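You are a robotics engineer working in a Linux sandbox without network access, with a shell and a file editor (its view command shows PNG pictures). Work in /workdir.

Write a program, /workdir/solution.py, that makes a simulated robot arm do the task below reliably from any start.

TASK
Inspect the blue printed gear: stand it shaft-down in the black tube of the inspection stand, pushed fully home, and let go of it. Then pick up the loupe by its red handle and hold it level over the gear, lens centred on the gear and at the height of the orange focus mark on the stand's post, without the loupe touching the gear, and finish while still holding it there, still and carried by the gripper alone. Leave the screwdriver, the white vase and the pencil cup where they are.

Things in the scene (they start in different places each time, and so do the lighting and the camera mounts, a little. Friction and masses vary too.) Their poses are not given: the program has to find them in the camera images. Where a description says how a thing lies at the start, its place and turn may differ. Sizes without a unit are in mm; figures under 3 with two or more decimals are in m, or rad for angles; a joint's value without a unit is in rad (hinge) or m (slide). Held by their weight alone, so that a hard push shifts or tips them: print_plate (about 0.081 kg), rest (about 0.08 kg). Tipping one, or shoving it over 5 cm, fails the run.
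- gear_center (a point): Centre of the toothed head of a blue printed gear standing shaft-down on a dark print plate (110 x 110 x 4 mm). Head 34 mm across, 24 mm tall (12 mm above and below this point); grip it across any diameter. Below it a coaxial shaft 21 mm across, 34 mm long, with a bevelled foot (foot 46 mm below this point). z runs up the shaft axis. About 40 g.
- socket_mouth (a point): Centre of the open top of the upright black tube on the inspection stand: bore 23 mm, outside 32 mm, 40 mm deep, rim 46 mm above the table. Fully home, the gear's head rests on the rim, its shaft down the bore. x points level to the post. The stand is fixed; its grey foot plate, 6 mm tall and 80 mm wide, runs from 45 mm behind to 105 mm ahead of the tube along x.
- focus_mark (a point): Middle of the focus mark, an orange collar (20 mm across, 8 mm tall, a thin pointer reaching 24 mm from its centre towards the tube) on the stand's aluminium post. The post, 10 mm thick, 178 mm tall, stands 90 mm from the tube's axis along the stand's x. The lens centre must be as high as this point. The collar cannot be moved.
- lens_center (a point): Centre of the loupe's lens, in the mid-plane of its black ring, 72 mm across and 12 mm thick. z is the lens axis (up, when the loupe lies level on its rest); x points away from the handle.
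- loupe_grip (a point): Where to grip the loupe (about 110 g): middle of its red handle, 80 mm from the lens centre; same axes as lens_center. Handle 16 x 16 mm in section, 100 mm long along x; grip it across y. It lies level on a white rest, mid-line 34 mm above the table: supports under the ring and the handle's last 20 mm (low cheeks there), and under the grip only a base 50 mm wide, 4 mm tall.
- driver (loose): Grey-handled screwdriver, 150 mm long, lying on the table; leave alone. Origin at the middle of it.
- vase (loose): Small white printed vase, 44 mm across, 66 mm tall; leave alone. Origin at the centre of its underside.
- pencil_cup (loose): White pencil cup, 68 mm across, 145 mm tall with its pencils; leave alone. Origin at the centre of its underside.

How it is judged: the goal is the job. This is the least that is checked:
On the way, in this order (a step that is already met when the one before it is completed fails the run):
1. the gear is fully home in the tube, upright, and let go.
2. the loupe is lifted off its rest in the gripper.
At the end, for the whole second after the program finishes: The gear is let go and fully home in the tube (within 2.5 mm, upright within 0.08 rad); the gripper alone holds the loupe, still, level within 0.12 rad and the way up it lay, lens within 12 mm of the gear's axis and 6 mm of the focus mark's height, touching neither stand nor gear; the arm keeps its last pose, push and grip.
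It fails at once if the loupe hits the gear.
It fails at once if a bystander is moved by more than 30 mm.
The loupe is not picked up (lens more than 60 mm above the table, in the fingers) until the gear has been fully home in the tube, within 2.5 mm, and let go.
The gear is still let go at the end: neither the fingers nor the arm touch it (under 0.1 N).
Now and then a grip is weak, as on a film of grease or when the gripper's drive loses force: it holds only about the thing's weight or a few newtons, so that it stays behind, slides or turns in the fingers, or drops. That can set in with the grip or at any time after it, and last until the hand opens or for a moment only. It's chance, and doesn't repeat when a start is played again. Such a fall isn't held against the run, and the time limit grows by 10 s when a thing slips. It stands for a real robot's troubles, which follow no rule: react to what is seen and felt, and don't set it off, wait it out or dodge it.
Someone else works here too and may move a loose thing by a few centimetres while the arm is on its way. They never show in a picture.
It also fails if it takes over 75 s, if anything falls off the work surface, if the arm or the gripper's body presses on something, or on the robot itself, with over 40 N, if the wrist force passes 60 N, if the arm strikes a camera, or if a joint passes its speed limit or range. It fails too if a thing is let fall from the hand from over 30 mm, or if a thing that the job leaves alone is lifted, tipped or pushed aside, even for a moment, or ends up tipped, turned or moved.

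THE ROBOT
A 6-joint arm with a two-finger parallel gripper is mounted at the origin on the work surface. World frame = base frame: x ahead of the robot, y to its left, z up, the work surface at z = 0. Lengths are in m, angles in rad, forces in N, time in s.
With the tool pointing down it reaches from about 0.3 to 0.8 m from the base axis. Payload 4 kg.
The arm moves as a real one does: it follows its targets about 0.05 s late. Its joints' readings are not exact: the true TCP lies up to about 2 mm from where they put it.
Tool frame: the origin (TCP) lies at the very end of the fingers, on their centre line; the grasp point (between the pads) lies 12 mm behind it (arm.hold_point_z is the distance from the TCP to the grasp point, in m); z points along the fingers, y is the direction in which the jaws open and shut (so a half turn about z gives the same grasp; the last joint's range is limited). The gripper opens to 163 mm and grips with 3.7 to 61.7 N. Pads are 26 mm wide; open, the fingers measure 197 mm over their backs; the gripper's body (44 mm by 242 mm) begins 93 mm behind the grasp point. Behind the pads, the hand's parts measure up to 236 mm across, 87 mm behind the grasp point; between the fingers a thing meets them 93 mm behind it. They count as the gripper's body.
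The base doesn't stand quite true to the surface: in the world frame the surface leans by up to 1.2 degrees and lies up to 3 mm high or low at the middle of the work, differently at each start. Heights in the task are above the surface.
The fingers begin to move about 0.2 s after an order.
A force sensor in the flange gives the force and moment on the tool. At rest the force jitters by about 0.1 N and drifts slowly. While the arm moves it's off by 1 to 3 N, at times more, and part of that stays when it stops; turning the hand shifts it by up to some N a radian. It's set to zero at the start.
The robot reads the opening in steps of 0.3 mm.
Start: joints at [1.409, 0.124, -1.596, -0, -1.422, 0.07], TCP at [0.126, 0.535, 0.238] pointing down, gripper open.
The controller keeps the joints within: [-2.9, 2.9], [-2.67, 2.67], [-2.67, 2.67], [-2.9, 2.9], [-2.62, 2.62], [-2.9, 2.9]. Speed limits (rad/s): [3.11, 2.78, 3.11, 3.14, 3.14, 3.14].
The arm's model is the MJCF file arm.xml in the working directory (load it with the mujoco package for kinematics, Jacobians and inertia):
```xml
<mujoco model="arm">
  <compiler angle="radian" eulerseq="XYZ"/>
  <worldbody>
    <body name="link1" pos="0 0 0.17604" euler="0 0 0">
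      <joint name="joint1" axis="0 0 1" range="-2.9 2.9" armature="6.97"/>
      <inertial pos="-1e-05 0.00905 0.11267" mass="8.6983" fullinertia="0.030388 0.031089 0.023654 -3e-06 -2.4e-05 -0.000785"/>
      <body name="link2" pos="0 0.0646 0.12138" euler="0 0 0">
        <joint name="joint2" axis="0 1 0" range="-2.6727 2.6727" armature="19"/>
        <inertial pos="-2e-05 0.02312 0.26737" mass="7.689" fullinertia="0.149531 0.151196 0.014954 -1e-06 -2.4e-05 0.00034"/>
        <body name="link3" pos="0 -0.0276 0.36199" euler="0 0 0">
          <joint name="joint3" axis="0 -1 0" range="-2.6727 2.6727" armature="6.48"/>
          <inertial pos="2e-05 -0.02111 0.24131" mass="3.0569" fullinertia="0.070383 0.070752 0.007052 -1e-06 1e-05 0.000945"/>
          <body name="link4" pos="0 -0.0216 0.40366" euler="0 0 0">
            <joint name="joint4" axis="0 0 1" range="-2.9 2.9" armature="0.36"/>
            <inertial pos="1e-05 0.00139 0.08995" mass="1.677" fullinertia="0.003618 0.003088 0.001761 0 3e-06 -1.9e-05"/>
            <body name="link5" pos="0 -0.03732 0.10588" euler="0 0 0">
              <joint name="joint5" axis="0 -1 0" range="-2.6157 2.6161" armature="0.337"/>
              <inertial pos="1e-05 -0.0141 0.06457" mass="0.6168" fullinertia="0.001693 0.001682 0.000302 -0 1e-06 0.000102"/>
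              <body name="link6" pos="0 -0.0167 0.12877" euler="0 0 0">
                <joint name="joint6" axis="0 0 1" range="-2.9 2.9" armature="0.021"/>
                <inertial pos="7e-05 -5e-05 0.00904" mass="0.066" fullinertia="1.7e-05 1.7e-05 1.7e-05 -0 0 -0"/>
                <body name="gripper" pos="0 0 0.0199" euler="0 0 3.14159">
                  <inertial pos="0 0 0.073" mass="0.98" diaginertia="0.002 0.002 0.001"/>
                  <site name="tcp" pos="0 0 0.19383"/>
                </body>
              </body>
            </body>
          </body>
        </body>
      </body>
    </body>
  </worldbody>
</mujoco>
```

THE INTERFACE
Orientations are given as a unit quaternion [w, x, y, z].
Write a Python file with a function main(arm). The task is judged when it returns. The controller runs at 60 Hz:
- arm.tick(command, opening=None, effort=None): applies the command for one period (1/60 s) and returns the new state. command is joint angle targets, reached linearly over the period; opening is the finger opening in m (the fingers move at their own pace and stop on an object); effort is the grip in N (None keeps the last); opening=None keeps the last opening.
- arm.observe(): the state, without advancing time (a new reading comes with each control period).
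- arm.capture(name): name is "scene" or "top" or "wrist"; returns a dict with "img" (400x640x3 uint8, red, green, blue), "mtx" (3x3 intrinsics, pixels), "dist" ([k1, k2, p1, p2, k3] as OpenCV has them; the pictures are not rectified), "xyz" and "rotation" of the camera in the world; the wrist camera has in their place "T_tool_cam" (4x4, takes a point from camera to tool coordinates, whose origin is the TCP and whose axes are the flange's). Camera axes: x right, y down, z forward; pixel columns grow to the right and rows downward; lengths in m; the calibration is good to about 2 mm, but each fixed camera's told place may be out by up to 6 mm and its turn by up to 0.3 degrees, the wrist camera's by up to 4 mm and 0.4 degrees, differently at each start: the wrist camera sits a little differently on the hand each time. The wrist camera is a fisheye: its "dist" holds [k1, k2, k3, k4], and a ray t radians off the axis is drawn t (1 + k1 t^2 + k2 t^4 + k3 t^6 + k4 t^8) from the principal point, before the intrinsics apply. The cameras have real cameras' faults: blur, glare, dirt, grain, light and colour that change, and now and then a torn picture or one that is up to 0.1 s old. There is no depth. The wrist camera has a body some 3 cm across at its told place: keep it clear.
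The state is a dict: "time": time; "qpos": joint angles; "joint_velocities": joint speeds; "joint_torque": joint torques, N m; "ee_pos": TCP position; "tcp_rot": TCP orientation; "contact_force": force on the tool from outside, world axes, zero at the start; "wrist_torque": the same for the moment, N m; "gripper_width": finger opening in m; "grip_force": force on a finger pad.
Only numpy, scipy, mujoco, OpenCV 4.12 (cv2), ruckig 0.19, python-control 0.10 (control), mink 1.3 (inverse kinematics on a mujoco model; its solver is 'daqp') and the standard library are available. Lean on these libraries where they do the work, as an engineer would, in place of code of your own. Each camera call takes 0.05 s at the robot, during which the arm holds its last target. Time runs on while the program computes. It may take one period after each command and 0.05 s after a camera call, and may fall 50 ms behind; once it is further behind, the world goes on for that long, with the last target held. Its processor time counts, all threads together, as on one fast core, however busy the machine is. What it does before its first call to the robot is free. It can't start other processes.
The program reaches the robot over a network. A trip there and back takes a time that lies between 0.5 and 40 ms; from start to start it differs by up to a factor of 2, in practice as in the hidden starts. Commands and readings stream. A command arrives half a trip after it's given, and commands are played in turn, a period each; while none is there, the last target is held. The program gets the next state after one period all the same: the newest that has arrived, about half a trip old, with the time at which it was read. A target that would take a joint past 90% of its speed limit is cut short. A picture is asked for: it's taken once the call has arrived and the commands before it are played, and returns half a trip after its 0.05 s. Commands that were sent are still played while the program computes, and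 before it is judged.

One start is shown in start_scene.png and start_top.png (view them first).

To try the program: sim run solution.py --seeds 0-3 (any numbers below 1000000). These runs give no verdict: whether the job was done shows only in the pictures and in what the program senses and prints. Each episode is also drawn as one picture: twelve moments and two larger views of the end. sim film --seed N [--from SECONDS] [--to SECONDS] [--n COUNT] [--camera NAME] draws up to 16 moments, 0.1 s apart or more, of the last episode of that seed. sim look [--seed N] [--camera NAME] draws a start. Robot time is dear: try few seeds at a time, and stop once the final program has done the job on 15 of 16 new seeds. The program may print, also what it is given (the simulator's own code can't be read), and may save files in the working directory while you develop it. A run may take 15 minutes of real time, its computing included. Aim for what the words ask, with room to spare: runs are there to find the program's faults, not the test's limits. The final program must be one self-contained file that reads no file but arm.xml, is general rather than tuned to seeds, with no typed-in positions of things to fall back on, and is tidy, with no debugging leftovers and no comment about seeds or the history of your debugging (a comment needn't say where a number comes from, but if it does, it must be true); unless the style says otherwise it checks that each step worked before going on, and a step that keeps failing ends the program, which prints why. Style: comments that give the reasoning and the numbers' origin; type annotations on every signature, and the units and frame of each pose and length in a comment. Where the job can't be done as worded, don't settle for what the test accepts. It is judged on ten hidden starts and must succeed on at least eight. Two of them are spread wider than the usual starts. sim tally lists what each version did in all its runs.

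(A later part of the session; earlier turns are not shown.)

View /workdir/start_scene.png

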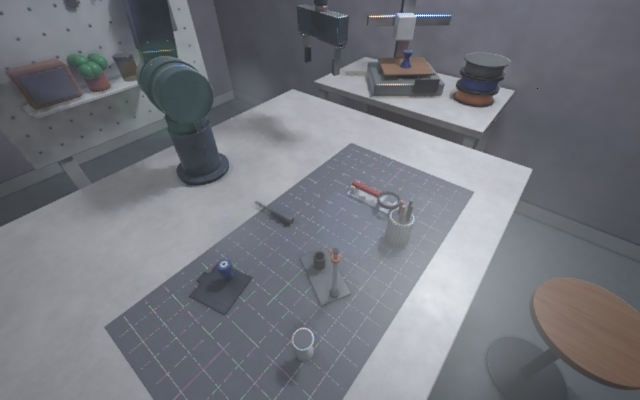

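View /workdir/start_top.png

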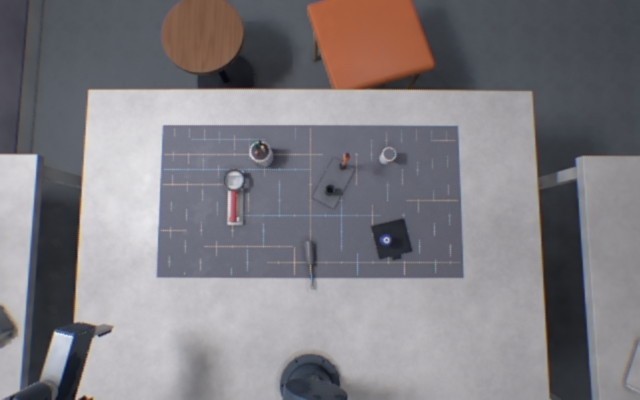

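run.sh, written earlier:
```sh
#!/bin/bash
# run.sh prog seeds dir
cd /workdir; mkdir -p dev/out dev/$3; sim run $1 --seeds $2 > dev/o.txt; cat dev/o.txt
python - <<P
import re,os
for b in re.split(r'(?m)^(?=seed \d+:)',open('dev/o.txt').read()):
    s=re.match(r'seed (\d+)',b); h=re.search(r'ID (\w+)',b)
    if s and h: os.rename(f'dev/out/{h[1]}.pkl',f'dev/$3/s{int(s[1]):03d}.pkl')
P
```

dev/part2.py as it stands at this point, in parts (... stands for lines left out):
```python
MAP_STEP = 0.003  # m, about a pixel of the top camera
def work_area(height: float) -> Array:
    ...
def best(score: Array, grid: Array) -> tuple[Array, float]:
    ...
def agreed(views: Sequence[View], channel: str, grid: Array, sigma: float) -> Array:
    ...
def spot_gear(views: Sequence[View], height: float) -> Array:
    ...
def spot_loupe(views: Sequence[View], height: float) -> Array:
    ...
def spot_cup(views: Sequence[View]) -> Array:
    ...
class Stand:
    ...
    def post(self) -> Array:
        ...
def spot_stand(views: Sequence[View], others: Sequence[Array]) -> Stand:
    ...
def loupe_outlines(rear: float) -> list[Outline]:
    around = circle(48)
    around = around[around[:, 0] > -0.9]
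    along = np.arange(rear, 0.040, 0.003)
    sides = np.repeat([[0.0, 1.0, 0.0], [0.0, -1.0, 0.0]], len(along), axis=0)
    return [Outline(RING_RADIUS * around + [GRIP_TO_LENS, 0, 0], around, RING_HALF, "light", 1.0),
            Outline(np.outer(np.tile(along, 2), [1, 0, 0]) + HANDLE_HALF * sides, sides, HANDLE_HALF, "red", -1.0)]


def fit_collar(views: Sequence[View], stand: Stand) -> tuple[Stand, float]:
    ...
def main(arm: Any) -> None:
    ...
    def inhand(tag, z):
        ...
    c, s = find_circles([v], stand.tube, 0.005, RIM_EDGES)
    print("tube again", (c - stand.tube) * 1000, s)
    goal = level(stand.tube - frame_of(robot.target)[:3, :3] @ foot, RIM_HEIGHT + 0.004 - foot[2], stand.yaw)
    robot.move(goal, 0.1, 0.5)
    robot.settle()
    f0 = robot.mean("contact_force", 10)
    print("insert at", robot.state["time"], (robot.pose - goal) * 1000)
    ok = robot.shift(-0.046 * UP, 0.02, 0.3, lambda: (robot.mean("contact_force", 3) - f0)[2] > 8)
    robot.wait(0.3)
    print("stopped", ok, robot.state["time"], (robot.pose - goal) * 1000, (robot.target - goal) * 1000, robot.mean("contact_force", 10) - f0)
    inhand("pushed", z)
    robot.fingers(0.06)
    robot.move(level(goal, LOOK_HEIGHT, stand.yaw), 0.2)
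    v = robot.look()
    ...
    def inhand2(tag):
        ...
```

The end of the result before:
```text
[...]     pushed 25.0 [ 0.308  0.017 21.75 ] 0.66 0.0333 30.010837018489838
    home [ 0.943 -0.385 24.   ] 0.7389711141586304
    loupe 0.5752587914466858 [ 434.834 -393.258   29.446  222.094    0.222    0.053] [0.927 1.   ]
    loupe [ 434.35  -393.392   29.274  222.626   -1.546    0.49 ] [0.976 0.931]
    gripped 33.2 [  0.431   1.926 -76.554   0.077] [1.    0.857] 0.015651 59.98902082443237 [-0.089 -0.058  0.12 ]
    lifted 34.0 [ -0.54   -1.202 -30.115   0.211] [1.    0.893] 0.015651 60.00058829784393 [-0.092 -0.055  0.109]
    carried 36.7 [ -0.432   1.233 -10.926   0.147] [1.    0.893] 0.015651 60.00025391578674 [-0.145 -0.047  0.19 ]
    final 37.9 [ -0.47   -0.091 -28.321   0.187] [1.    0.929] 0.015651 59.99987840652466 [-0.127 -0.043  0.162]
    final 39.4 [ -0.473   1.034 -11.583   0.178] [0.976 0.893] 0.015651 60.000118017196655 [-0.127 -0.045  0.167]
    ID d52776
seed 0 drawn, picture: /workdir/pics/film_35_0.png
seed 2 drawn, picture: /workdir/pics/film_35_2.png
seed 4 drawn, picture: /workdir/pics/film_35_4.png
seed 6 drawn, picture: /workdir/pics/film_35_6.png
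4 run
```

```bash
cd /workdir/dev; python - <<'E'
import pickle,cv2,numpy as np
rows=[]
for s in (0,2):
    d=pickle.load(open(f'r/s{s:03d}.pkl','rb'))['shots'][::2]
    print([round(c['t'],1) for c in d])
    rows.append(np.hstack([cv2.resize(d[i]['img'][180:300,252:372,::-1],None,fx=3.2,fy=3.2,interpolation=cv2.INTER_CUBIC) for i in (7,8,9,11,12)]))
    rows.append(np.hstack([cv2.resize(d[i]['img'][60:316,227:398,::-1],(384,575),interpolation=cv2.INTER_CUBIC) for i in (14,15,16,17,18)]))
cv2.imwrite('m.png',np.vstack(rows))
import matplotlib; matplotlib.use('Agg'); import matplotlib.pyplot as plt
f,a=plt.subplots(4,4,figsize=(20,12))
for k,s in enumerate((0,2,4,6)):
    L=[l[3] for l in pickle.load(open(f'r/s{s:03d}.pkl','rb'))['log']]
    t=np.array([s['time'] for s in L]); F=np.array([s['contact_force'] for s in L]); i=F[:,2].argmax(); sl=slice(i-190,i+30)
    a[0,k].plot(t[sl],F[sl]-F[i-190]); a[0,k].set_ylim(-8,12); M=np.array([s['wrist_torque'] for s in L]); a[1,k].plot(t[sl],M[sl]-M[i-190]); P=np.array([s['ee_pos'] for s in L]); a[2,k].plot(t[sl],(P[sl]-P[i-190])[:,:2]*1000);a[2,k].twinx().plot(t[sl],P[sl,2],'g')
    a[3,k].plot(t,[s['gripper_width']*1000 for s in L]);a[3,k].plot(t,[s['grip_force'] for s in L]); a[3,k].set_ylim(0,70)
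for x in a.ravel(): x.grid()
plt.tight_layout();plt.savefig('m2.png')
E
```

View /workdir/dev/m.png

View /workdir/dev/m2.png

```text
[3.3, 4.9, 6.4, 7.9, 10.2, 11.7, 13.2, 15.2, 15.9, 18.4, 18.7, 22.5, 24.3, 26.6, 28.1, 30.2, 30.9, 33.4, 34.7, 36.0]
[3.8, 5.4, 6.9, 8.4, 11.0, 12.4, 13.9, 16.1, 16.8, 19.4, 19.7, 23.7, 25.6, 28.1, 29.5, 31.6, 32.6, 35.1, 36.4, 37.7]
```

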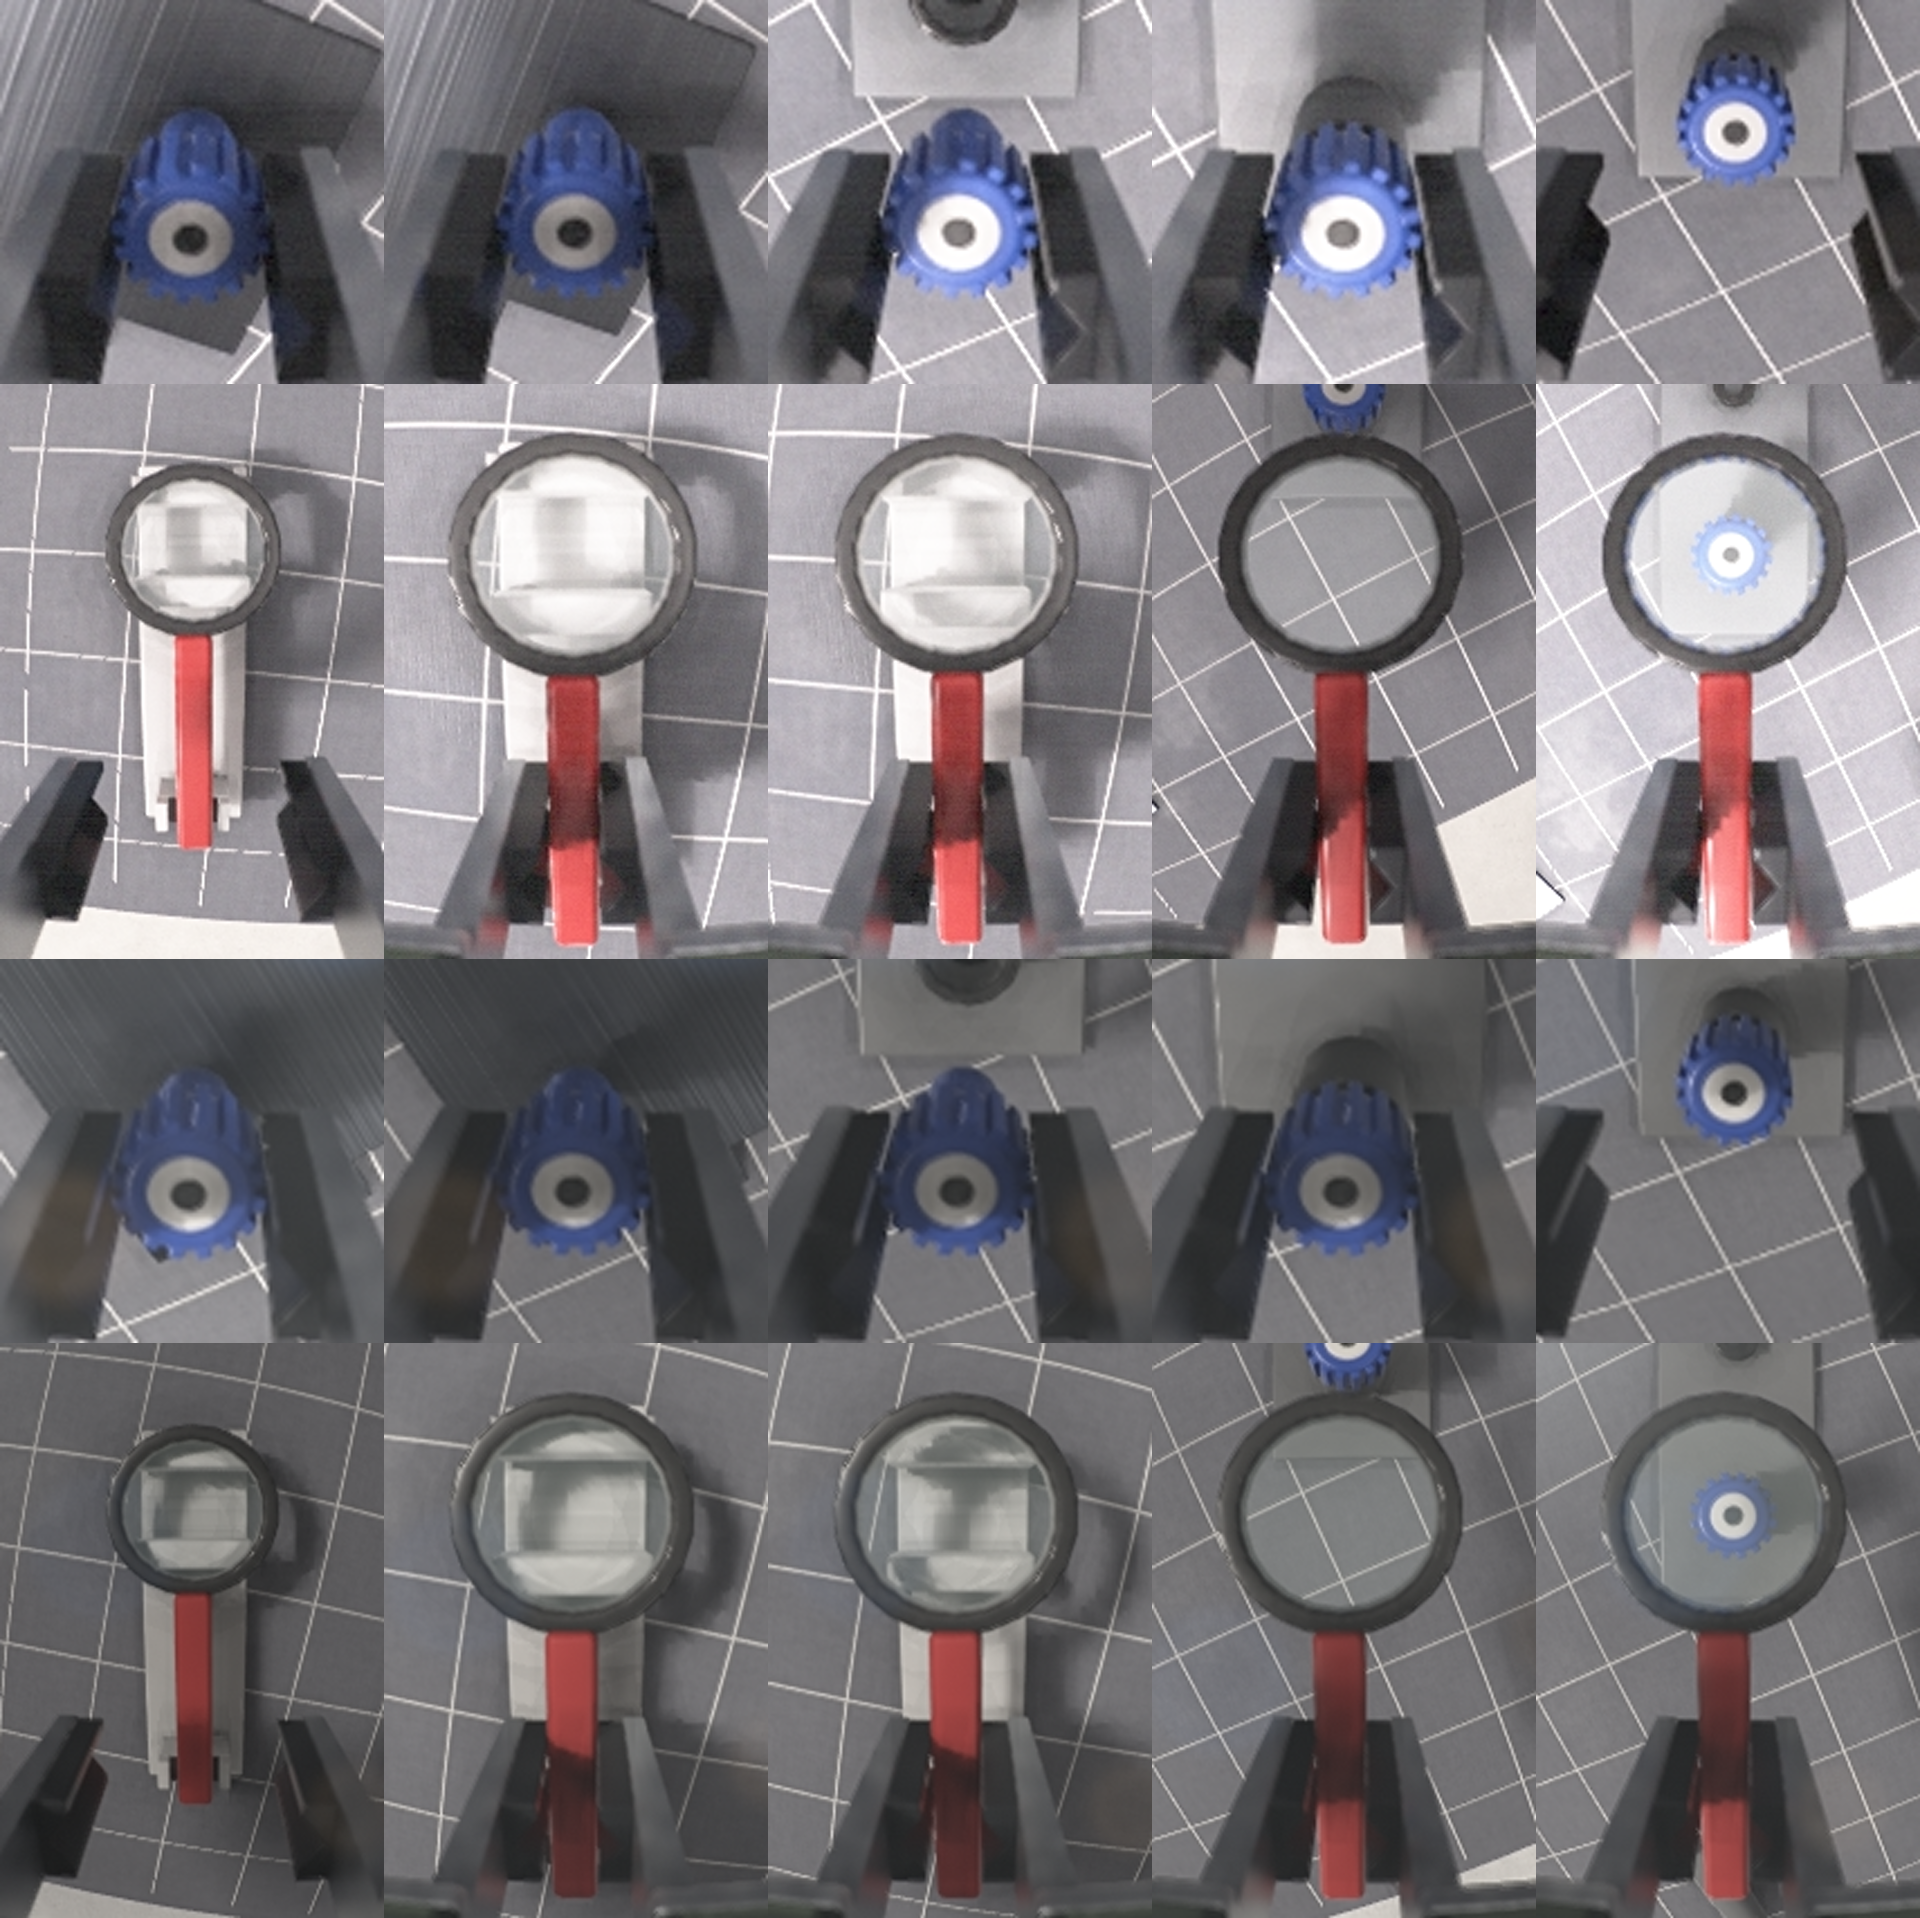

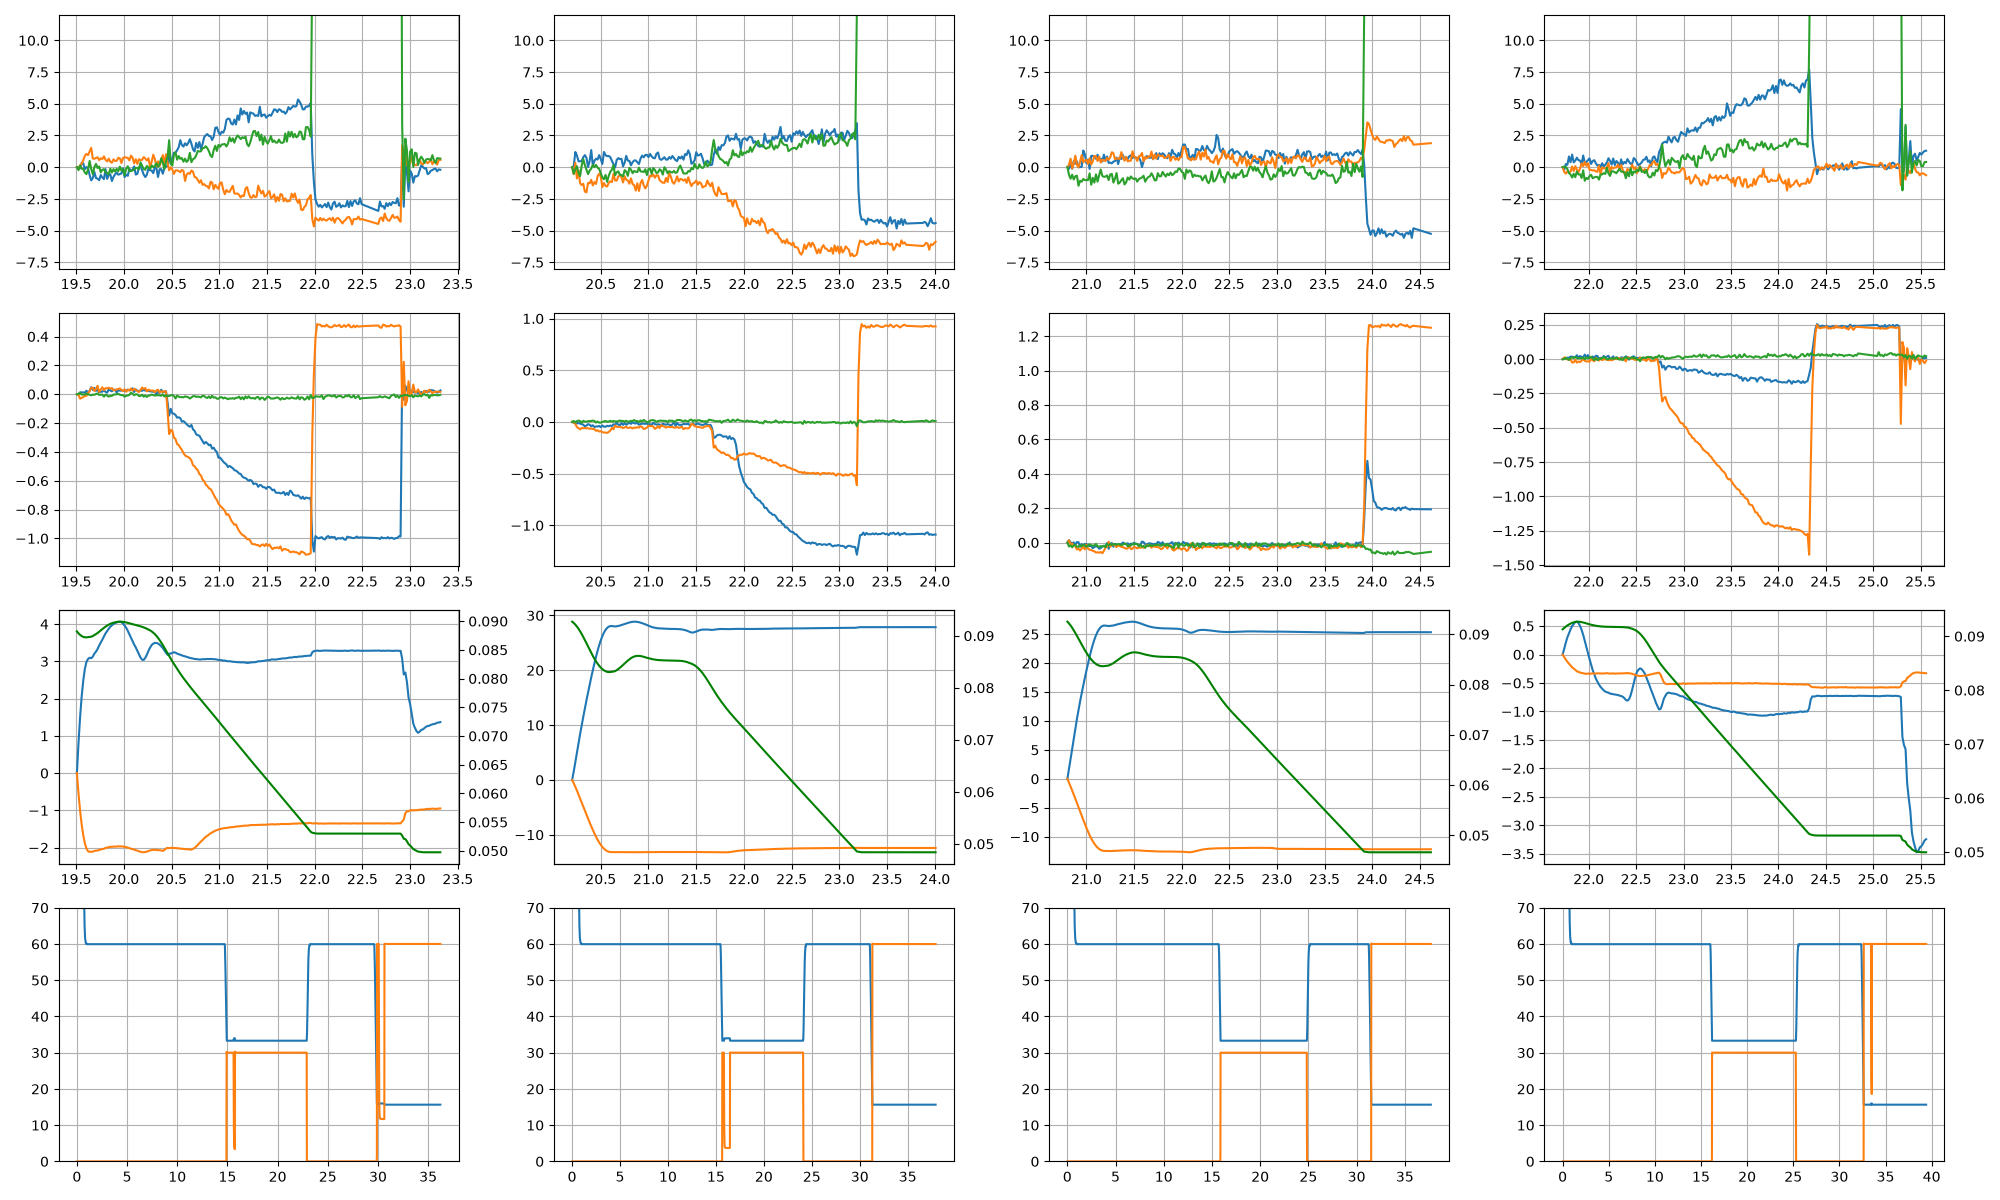

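```bash
cd /workdir; python - <<'E'
s=open('dev/part2.py').read()
s=s.replace('-0.046 * UP, 0.02, 0.3','-0.046 * UP, 0.012, 0.3').replace('around, RING_HALF, "light"','around, 0.0, "light"')
open('dev/part2.py','w').write(s)
E
cat dev/part1.py dev/part2.py > dev/sol.py; cat dev/sol.py dev/rec.py > dev/p2.py;  dev/run.sh dev/p2.py 8-19 r | sed 's/array//g' | grep -E '^seed.*ran|peaks|gripped|lifted|carried|pushed|final|stopped|home|rror|fail' | cut -c1-150
cat > dev/grip.py <<'E'
import pickle,sys,glob,numpy as np
import matplotlib; matplotlib.use('Agg'); import matplotlib.pyplot as plt
fs=sys.argv[1:]; f,a=plt.subplots((len(fs)+2)//3,3,figsize=(20,3*((len(fs)+2)//3)),squeeze=False)
for x,fn in zip(a.ravel(),fs):
    L=[l[3] for l in pickle.load(open(fn,'rb'))['log']]; t=[s['time'] for s in L]
    x.plot(t,[s['gripper_width']*1000 for s in L]);x.plot(t,[s['grip_force'] for s in L]);x.plot(t,[s['ee_pos'][2]*300 for s in L]);x.plot(t,[s['contact_force'][2] for s in L],lw=.5); x.set_ylim(-3,70);x.set_xlim(12,None); x.set_title(fn); x.grid()
plt.tight_layout();plt.savefig('/workdir/dev/m2.png')
E
python dev/grip.py dev/r/s00[89].pkl dev/r/s01*.pkl
```

View /workdir/dev/m2.png

```text
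seed 8: ran (39.19 s, 0.33 s of it while the program computed)
  peaks (forces smoothed over 0.04 s; joint_speed as a share of its limit): {'wrist_N': 23.19, 'joint_speed': 0.69}
    gripped 15.5 [ 0.603  0.078 21.943] 0.8 0.0333 29.998648166656494
    lifted 16.2 [ 0.607  0.077 21.941] 0.8 0.0333 29.998799264431
    carried 18.6 [ 0.602  0.086 21.944] 0.79 0.0333 29.998412132263184
    stopped False 23.7667 [  0.084   0.055 -38.597   0.348   0.186  -0.189] [  0.      0.    -39.841  -0.      0.      0.   ] [-3.885 -0.023 23.774]
    pushed 24.2 [ 0.531  0.077 21.943] 0.79 0.0333 30.005787312984467
    home [ 0.103  0.085 24.   ] 0.7795555591583252
    gripped 31.8 [  0.436  10.742 -37.503   0.02 ] [0.976 0.679] 0.015651 59.993786215782166 [-0.004  0.019 -0.072]
    lifted 32.8 [  0.424  10.961 -37.065  -0.042] [1.    0.429] 0.015651 59.99365746974945 [ 0.002  0.026 -0.066]
    carried 35.1 [  0.433  10.437 -50.569  -0.147] [0.976 0.429] 0.015651 59.994465708732605 [-0.003  0.027 -0.062]
    final 36.4 [  0.39   10.246 -53.683  -0.177] [0.976 0.393] 0.015651 59.993627071380615 [-0.006  0.021 -0.067]
    final 37.8 [  0.376  10.027 -56.431  -0.179] [0.976 0.357] 0.015651 59.99394178390503 [-0.009  0.025 -0.064]
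seed 9: ran (39.75 s, 0.33 s of it while the program computed)
  peaks (forces smoothed over 0.04 s; joint_speed as a share of its limit): {'wrist_N': 18.2, 'joint_speed': 0.69}
    gripped 15.8 [ 0.609  0.057 21.903] 0.72 0.0333 29.997026324272156
    lifted 16.5 [ 0.636  0.052 21.9  ] 0.72 0.0333 29.99701738357544
    carried 18.6 [ 0.685  0.064 21.904] 0.71 0.0333 29.997360706329346
    stopped False 24.1083 [  0.11   -0.057 -38.192  -0.029  -0.031  -0.138] [  0.      0.    -39.441  -0.      0.      0.   ] [-3.615 -0.688 18.721]
    pushed 24.5 [ 0.588  0.057 21.903] 0.73 0.0333 30.00502198934555
    home [-0.008  0.006 24.   ] 0.7556132078170776
    gripped 32.4 [  -0.734    5.713 -116.181    0.156] [0.878 0.857] 0.015651 59.99587297439575 [ 0.062 -0.067  0.039]
    lifted 33.1 [  -0.745    6.03  -113.327    0.062] [0.951 0.857] 0.015651 59.99629318714142 [-0.005 -0.021  0.04 ]
    carried 35.7 [ -0.766   7.468 -98.336   0.086] [0.902 0.571] 0.015651 59.99669373035431 [ 0.008 -0.01   0.061]
    final 37.0 [ -0.683   9.873 -66.201   0.159] [0.829 0.607] 0.015651 59.995994567871094 [ 0.006 -0.006  0.058]
    final 38.4 [ -0.673  10.452 -57.341   0.068] [0.829 0.536] 0.015651 59.99589800834656 [0.011 0.004 0.053]
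seed 10: ran (40.43 s, 0.38 s of it while the program computed)
  peaks (forces smoothed over 0.04 s; joint_speed as a share of its limit): {'wrist_N': 21.44, 'joint_speed': 0.69}
    gripped 15.9 [ 0.791  0.013 21.962] 0.78 0.0333 29.997794330120087
    lifted 16.6 [ 0.783  0.014 21.959] 0.78 0.0333 29.997771084308624
    carried 18.8 [ 0.736  0.01  21.963] 0.72 0.0333 29.997465312480927
    stopped False 24.2583 [  0.103  -0.133 -38.323   0.221  -0.114  -0.396] [  0.     -0.    -39.641   0.      0.      0.   ] [-4.318 -0.143 21.584]
    pushed 24.7 [ 0.697  0.006 21.962] 0.66 0.0333 29.99563604593277
    home [-0.04  -0.029 24.   ] 0.7588919401168823
    gripped 32.7 [  0.515  11.68  -21.634   0.168] [0.902 0.464] 0.015651 59.99057650566101 [-0.024  0.019  0.005]
    lifted 33.4 [  0.434  11.252 -30.131   0.179] [0.902 0.429] 0.015651 59.99127209186554 [-0.022  0.019  0.013]
    carried 36.4 [  0.311  11.24  -32.51    0.09 ] [0.951 0.429] 0.015651 59.99081075191498 [-0.018  0.065  0.014]
    final 37.6 [  0.357  11.294 -31.979   0.081] [0.951 0.571] 0.015651 59.99061405658722 [-0.022  0.043 -0.005]
    final 39.0 [  0.363  11.317 -31.417   0.093] [0.976 0.571] 0.015651 59.990683794021606 [-0.019  0.04  -0.009]
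seed 11: ran (40.8 s, 0.38 s of it while the program computed)
  peaks (forces smoothed over 0.04 s; joint_speed as a share of its limit): {'wrist_N': 32.57, 'joint_speed': 0.69}
    gripped 16.3 [ 0.574  0.251 21.951] 0.75 0.0333 29.99423325061798
    lifted 17.1 [ 0.578  0.243 21.949] 0.75 0.0333 29.994211792945862
    carried 20.2 [ 0.618  0.156 21.951] 0.77 0.0333 29.994193017482758
    stopped False 25.3917 [  0.018   0.093 -38.215  -0.006   0.598   0.1  ] [  0.      0.    -39.441  -0.      0.      0.   ] [-5.298  2.274 32.943]
    pushed 25.8 [ 0.519  0.107 21.951] 0.77 0.0333 30.01012623310089
    home [-0.177  0.048 24.   ] 0.7762875556945801
    gripped 33.3 [   0.525    3.546 -138.076    0.026] [0.927 0.786] 0.015651 59.99536156654358 [0.016 0.018 0.024]
    lifted 34.1 [  0.3     8.32  -75.006  -0.012] [1.    0.286] 0.015651 59.996132254600525 [0.011 0.013 0.019]
    carried 36.7 [   0.325    5.301 -118.339   -0.057] [0.878 0.5  ] 0.015651 59.99579071998596 [0.007 0.008 0.022]
    final 37.9 [   0.37     4.635 -129.222   -0.059] [1.   0.75] 0.015651 59.99616086483002 [0.006 0.021 0.026]
    final 39.3 [   0.374    5.312 -119.389   -0.05 ] [1.   0.75] 0.015651 59.995694160461426 [0.01  0.022 0.023]
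seed 12: ran (39.27 s, 0.31 s of it while the program computed)
  peaks (forces smoothed over 0.04 s; joint_speed as a share of its limit): {'wrist_N': 23.09, 'joint_speed': 0.69}
    gripped 15.0 [ 0.721 -0.12  21.861] 0.8 0.0333 29.999224841594696
    lifted 16.0 [ 0.731 -0.116 21.86 ] 0.79 0.0333 29.999516308307648
    carried 18.4 [ 0.807 -0.09  21.861] 0.78 0.0333 29.999234676361084
    stopped False 23.4667 [  0.075   0.227 -38.336   0.597   0.013  -0.121] [  0.      0.    -39.441   0.      0.      0.   ] [-5.185  2.396 23.176]
    pushed 23.8 [ 0.742 -0.115 21.861] 0.77 0.0333 30.002728700637817
    home [-0.001  0.232 24.   ] 0.7995306253433228
    gripped 31.4 [   0.138    2.257 -166.993   -0.113] [0.829 0.893] 0.015651 59.99878942966461 [-0.08   0.035  0.014]
    lifted 32.4 [   0.32     0.925 -189.385   -0.15 ] [0.878 0.857] 0.015651 59.998878836631775 [-0.052  0.054 -0.006]
    carried 35.2 [   0.389    2.238 -171.244   -0.171] [0.829 0.964] 0.015651 59.99888062477112 [-0.038  0.077  0.   ]
    final 36.5 [   0.226    2.444 -166.699   -0.2  ] [0.927 0.929] 0.015651 59.99894320964813 [-0.067  0.071  0.025]
    final 37.9 [   0.235    2.495 -166.805   -0.203] [0.927 0.929] 0.015651 59.9989128112793 [-0.055  0.077  0.017]
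seed 13: ran (38.73 s, 0.34 s of it while the program computed)
  peaks (forces smoothed over 0.04 s; joint_speed as a share of its limit): {'wrist_N': 22.23, 'joint_speed': 0.69}
    gripped 15.7 [ 0.195  0.08  21.552] 0.76 0.033966 2.9141703620553017
    lifted 16.5 [ 1.69   0.041 21.548] 0.75 0.0333 30.000100135803223
    carried 18.8 [ 1.724 -0.086 21.552] 0.74 0.0333 29.999601244926453
    stopped False 23.7333 [  0.537  -0.244 -36.063   0.317  -1.099  -0.4  ] [  0.      0.    -37.441   0.      0.     -0.   ] [-0.136 -3.389 22.884]
    pushed 24.1 [ 1.754 -0.122 21.55 ] 0.75 0.0333 30.000123381614685
    home [-0.506 -0.122 24.   ] 0.7863361835479736
    gripped 31.7 [   0.341    3.766 -128.836    0.13 ] [0.805 0.964] 0.015651 59.99959409236908 [ 0.02  -0.037 -0.024]
    lifted 32.7 [   0.498    1.307 -168.098    0.136] [1.    0.893] 0.015651 60.00007688999176 [-0.023  0.016 -0.023]
    carried 34.7 [   0.365   -0.061 -191.592    0.102] [0.902 0.643] 0.015651 59.999510049819946 [ 0.003  0.011 -0.108]
    final 35.9 [   0.187    2.526 -153.706    0.058] [0.951 0.607] 0.015651 59.99915421009064 [ 0.005  0.01  -0.091]
    final 37.3 [   0.215    2.507 -153.297    0.056] [0.951 0.607] 0.015651 59.999197125434875 [ 0.004  0.007 -0.093]
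seed 14: ran (40.6 s, 0.38 s of it while the program computed)
  peaks (forces smoothed over 0.04 s; joint_speed as a share of its limit): {'wrist_N': 17.52, 'joint_speed': 0.69}
    gripped 16.1 [-0.345  0.042 21.105] 0.77 0.0333 29.993181824684143
    lifted 16.9 [-0.339  0.056 21.105] 0.77 0.0333 29.990013241767883
    carried 19.4 [-0.333  0.059 21.105] 0.78 0.0333 29.990041851997375
    stopped False 24.8083 [  0.027   0.059 -38.236  -0.133   0.061   0.243] [  0.      0.    -39.441  -0.      0.      0.   ] [-4.1   -0.308 18.044]
    pushed 25.2 [-0.378  0.033 21.105] 0.78 0.0333 30.002046525478363
    home [ 0.008  0.004 24.   ] 0.8001112937927246
    gripped 33.0 [ -0.2     9.525 -54.257  -0.029] [0.878 0.75 ] 0.015651 59.990819692611694 [-0.004  0.02   0.   ]
    lifted 33.8 [ -0.288   7.462 -81.006   0.002] [0.927 0.929] 0.015651 59.99050676822662 [-0.005  0.016  0.006]
    carried 36.5 [ -0.145   7.794 -84.55   -0.096] [0.854 0.893] 0.015651 59.991522431373596 [-0.005  0.023 -0.002]
    final 37.8 [ -0.182   7.452 -88.376  -0.092] [0.902 0.857] 0.015651 59.99049782752991 [-0.007  0.026  0.001]
    final 39.2 [ -0.185   9.16  -66.794  -0.091] [0.902 0.857] 0.015651 59.99107360839844 [-0.007  0.029 -0.001]
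seed 15: ran (38.97 s, 0.4 s of it while the program computed)
  peaks (forces smoothed over 0.04 s; joint_speed as a share of its limit): {'wrist_N': 19.42, 'joint_speed': 0.69}
    gripped 15.5 [ 0.576 -0.019 21.725] 0.8 0.0333 29.99986231327057
    lifted 16.2 [ 0.578 -0.018 21.722] 0.8 0.0333 29.999762177467346
    carried 18.4 [ 0.586 -0.023 21.725] 0.81 0.0333 29.999856054782867
    stopped False 23.825 [  0.125  -0.197 -38.069   0.333  -0.31   -0.528] [  0.     -0.    -39.241  -0.      0.      0.   ] [-3.873 -0.595 19.967]
    pushed 24.2 [ 0.518 -0.023 21.724] 0.81 0.0333 30.00030666589737
    home [-0.089 -0.051 24.   ] 0.7907614707946777
    gripped 31.7 [   0.181    5.067 -103.807    0.187] [0.976 0.857] 0.015651 59.99617874622345 [ 0.06   0.04  -0.077]
    lifted 32.5 [   0.256    3.253 -127.411    0.158] [0.951 0.821] 0.015651 59.99605357646942 [ 0.053  0.051 -0.073]
    carried 35.0 [   0.204    5.194 -108.013    0.129] [0.878 1.   ] 0.015651 59.9965900182724 [ 0.08   0.023 -0.089]
    final 36.1 [  0.197   5.966 -97.936   0.134] [0.927 0.964] 0.015651 59.99592304229736 [ 0.074  0.046 -0.09 ]
    final 37.5 [   0.204    5.744 -101.362    0.147] [0.927 0.964] 0.015651 59.996482729911804 [ 0.076  0.028 -0.094]
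seed 16: ran (39.19 s, 0.27 s of it while the program computed)
  peaks (forces smoothed over 0.04 s; joint_speed as a share of its limit): {'wrist_N': 22.23, 'joint_speed': 0.69}
    gripped 15.4 [ 0.685 -0.027 21.843] 0.79 0.0333 30.000095665454865
    lifted 16.1 [ 0.69  -0.026 21.841] 0.79 0.0333 29.99953329563141
    carried 18.2 [ 0.713 -0.041 21.844] 0.78 0.0333 30.000173449516296
    stopped False 23.6167 [  0.113   0.234 -38.247   0.315   0.103   0.243] [  0.      0.    -39.441   0.      0.      0.   ] [-4.177  1.723 22.721]
    pushed 24.0 [ 0.63  -0.031 21.843] 0.79 0.0333 30.00378906726837
    home [-0.006  0.364 24.   ] 0.7805013656616211
    gripped 31.6 [ -0.15    6.079 -93.242  -0.111] [0.951 0.786] 0.015651 59.991905093193054 [ 0.039  0.135 -0.082]
    lifted 32.6 [  -0.114    5.179 -105.094   -0.111] [0.976 0.679] 0.015651 59.992311000823975 [ 0.022  0.152 -0.083]
    carried 35.1 [  -0.018    3.805 -135.556   -0.273] [0.805 0.857] 0.015651 59.99132215976715 [ 0.138  0.186 -0.135]
    final 36.4 [  -0.051    5.343 -118.96    -0.298] [0.951 0.75 ] 0.015651 59.99152600765228 [ 0.141  0.186 -0.128]
    final 37.8 [  -0.048    5.565 -115.055   -0.285] [0.951 0.786] 0.015651 59.99191224575043 [ 0.149  0.18  -0.136]
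seed 17: ran (40.72 s, 0.33 s of it while the program computed)
  peaks (forces smoothed over 0.04 s; joint_speed as a share of its limit): {'wrist_N': 21.94, 'joint_speed': 0.69}
    gripped 16.2 [ 0.818  0.064 21.95 ] 0.79 0.0333 29.997685253620148
    lifted 16.9 [ 0.833  0.067 21.947] 0.79 0.0333 29.998025000095367
    carried 20.1 [ 0.812  0.089 21.95 ] 0.79 0.0333 29.997650384902954
    stopped False 25.6333 [  0.053   0.02  -38.472  -0.109   0.182   0.09 ] [  0.      0.    -39.641  -0.      0.      0.   ] [-3.914  0.429 22.684]
    pushed 26.0 [ 0.742  0.052 21.95 ] 0.8 0.0333 30.007616579532623
    home [-0.051  0.037 24.   ] 0.8023898601531982
    gripped 33.5 [   0.391    5.128 -109.527   -0.158] [0.829 0.679] 0.015984 24.029998183250427 [-0.013  0.077  0.058]
    lifted 34.3 [ -0.345   2.464 -63.635  -0.189] [0.805 0.571] 0.015651 60.000184178352356 [-0.011  0.089  0.065]
    carried 36.7 [ -0.237   3.324 -52.808  -0.151] [0.976 0.393] 0.015651 59.99986231327057 [0.025 0.115 0.1  ]
    final 37.9 [ -0.234   3.683 -47.547  -0.164] [1.  0.5] 0.015651 59.99950110912323 [0.046 0.124 0.109]
    final 39.3 [ -0.254   3.073 -55.215  -0.144] [1.    0.429] 0.015651 59.99996066093445 [0.035 0.116 0.095]
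seed 18: ran (41.52 s, 0.31 s of it while the program computed)
  peaks (forces smoothed over 0.04 s; joint_speed as a share of its limit): {'wrist_N': 20.28, 'joint_speed': 0.69}
    gripped 16.1 [-0.06   0.191 21.243] 0.75 0.0333 29.99416619539261
    lifted 16.9 [-0.061  0.19  21.243] 0.75 0.0333 29.994025826454163
    carried 19.2 [-0.024  0.09  21.243] 0.75 0.0333 29.993791580200195
    stopped False 24.4167 [  0.906   0.04  -37.944   0.111  -1.708   0.997] [  0.      0.    -39.441   0.      0.      0.   ] [ 3.932 -5.835 20.389]
    pushed 24.8 [-0.092  0.039 21.243] 0.77 0.0333 30.016866624355316
    home [ 0.972 -0.1   24.   ] 0.7648323178291321
    gripped 33.2 [  0.226   5.91  -96.417  -0.072] [0.951 1.   ] 0.015651 59.999887347221375 [ 0.004  0.021 -0.114]
    lifted 33.9 [  0.317   6.978 -86.706  -0.086] [1.    0.929] 0.015651 59.99928295612335 [-0.001  0.014 -0.117]
    carried 37.4 [  0.367   6.494 -98.926  -0.039] [0.927 0.964] 0.015651 59.99974071979523 [-0.     0.023 -0.127]
    final 38.7 [   0.261    6.343 -103.229   -0.131] [0.976 0.893] 0.015651 59.99959409236908 [ 0.005  0.027 -0.138]
    final 40.1 [   0.279    6.251 -103.197   -0.114] [0.976 0.893] 0.015651 59.99894857406616 [ 0.002  0.032 -0.147]
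seed 19: ran (41.26 s, 0.31 s of it while the program computed)
  peaks (forces smoothed over 0.04 s; joint_speed as a share of its limit): {'wrist_N': 3.19, 'joint_speed': 0.69}
    gripped 16.4 [ 0.654 -0.039 21.905] 0.76 0.033633 7.268241494894028
    lifted 17.2 [ 0.641 -0.033 21.903] 0.76 0.033633 7.2683874517679214
    carried 20.0 [ 0.676 -0.085 21.906] 0.76 0.033633 7.268184721469879
    stopped True 25.8 [ -0.19    0.    -46.3     0.268   0.406  -0.431] [  0.   0. -46.  -0.   0.   0.] [0.023 0.016 1.557]
    pushed 26.2 [-3.696  0.346 21.903] 0.75 0.033633 7.268422767519951
    home [-0.175  0.063 24.   ] 0.7835118770599365
    gripped 34.1 [   0.111    2.209 -144.399   -0.309] [0.927 0.714] 0.015651 43.621349930763245 [0.024 0.022 0.01 ]
    lifted 34.8 [ -0.937  -0.783 -92.229  -0.173] [0.951 0.929] 0.015651 59.99940276145935 [0.001 0.023 0.01 ]
    carried 37.3 [ -0.641   1.869 -69.477  -0.218] [0.829 0.75 ] 0.015651 60.00005900859833 [0.014 0.03  0.01 ]
    final 38.5 [ -0.836   3.132 -48.63   -0.285] [0.951 0.964] 0.015651 59.99978542327881 [0.006 0.032 0.015]
    final 39.9 [ -0.862   2.979 -50.415  -0.271] [0.951 0.964] 0.015651 60.0004380941391 [0.005 0.038 0.011]
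```

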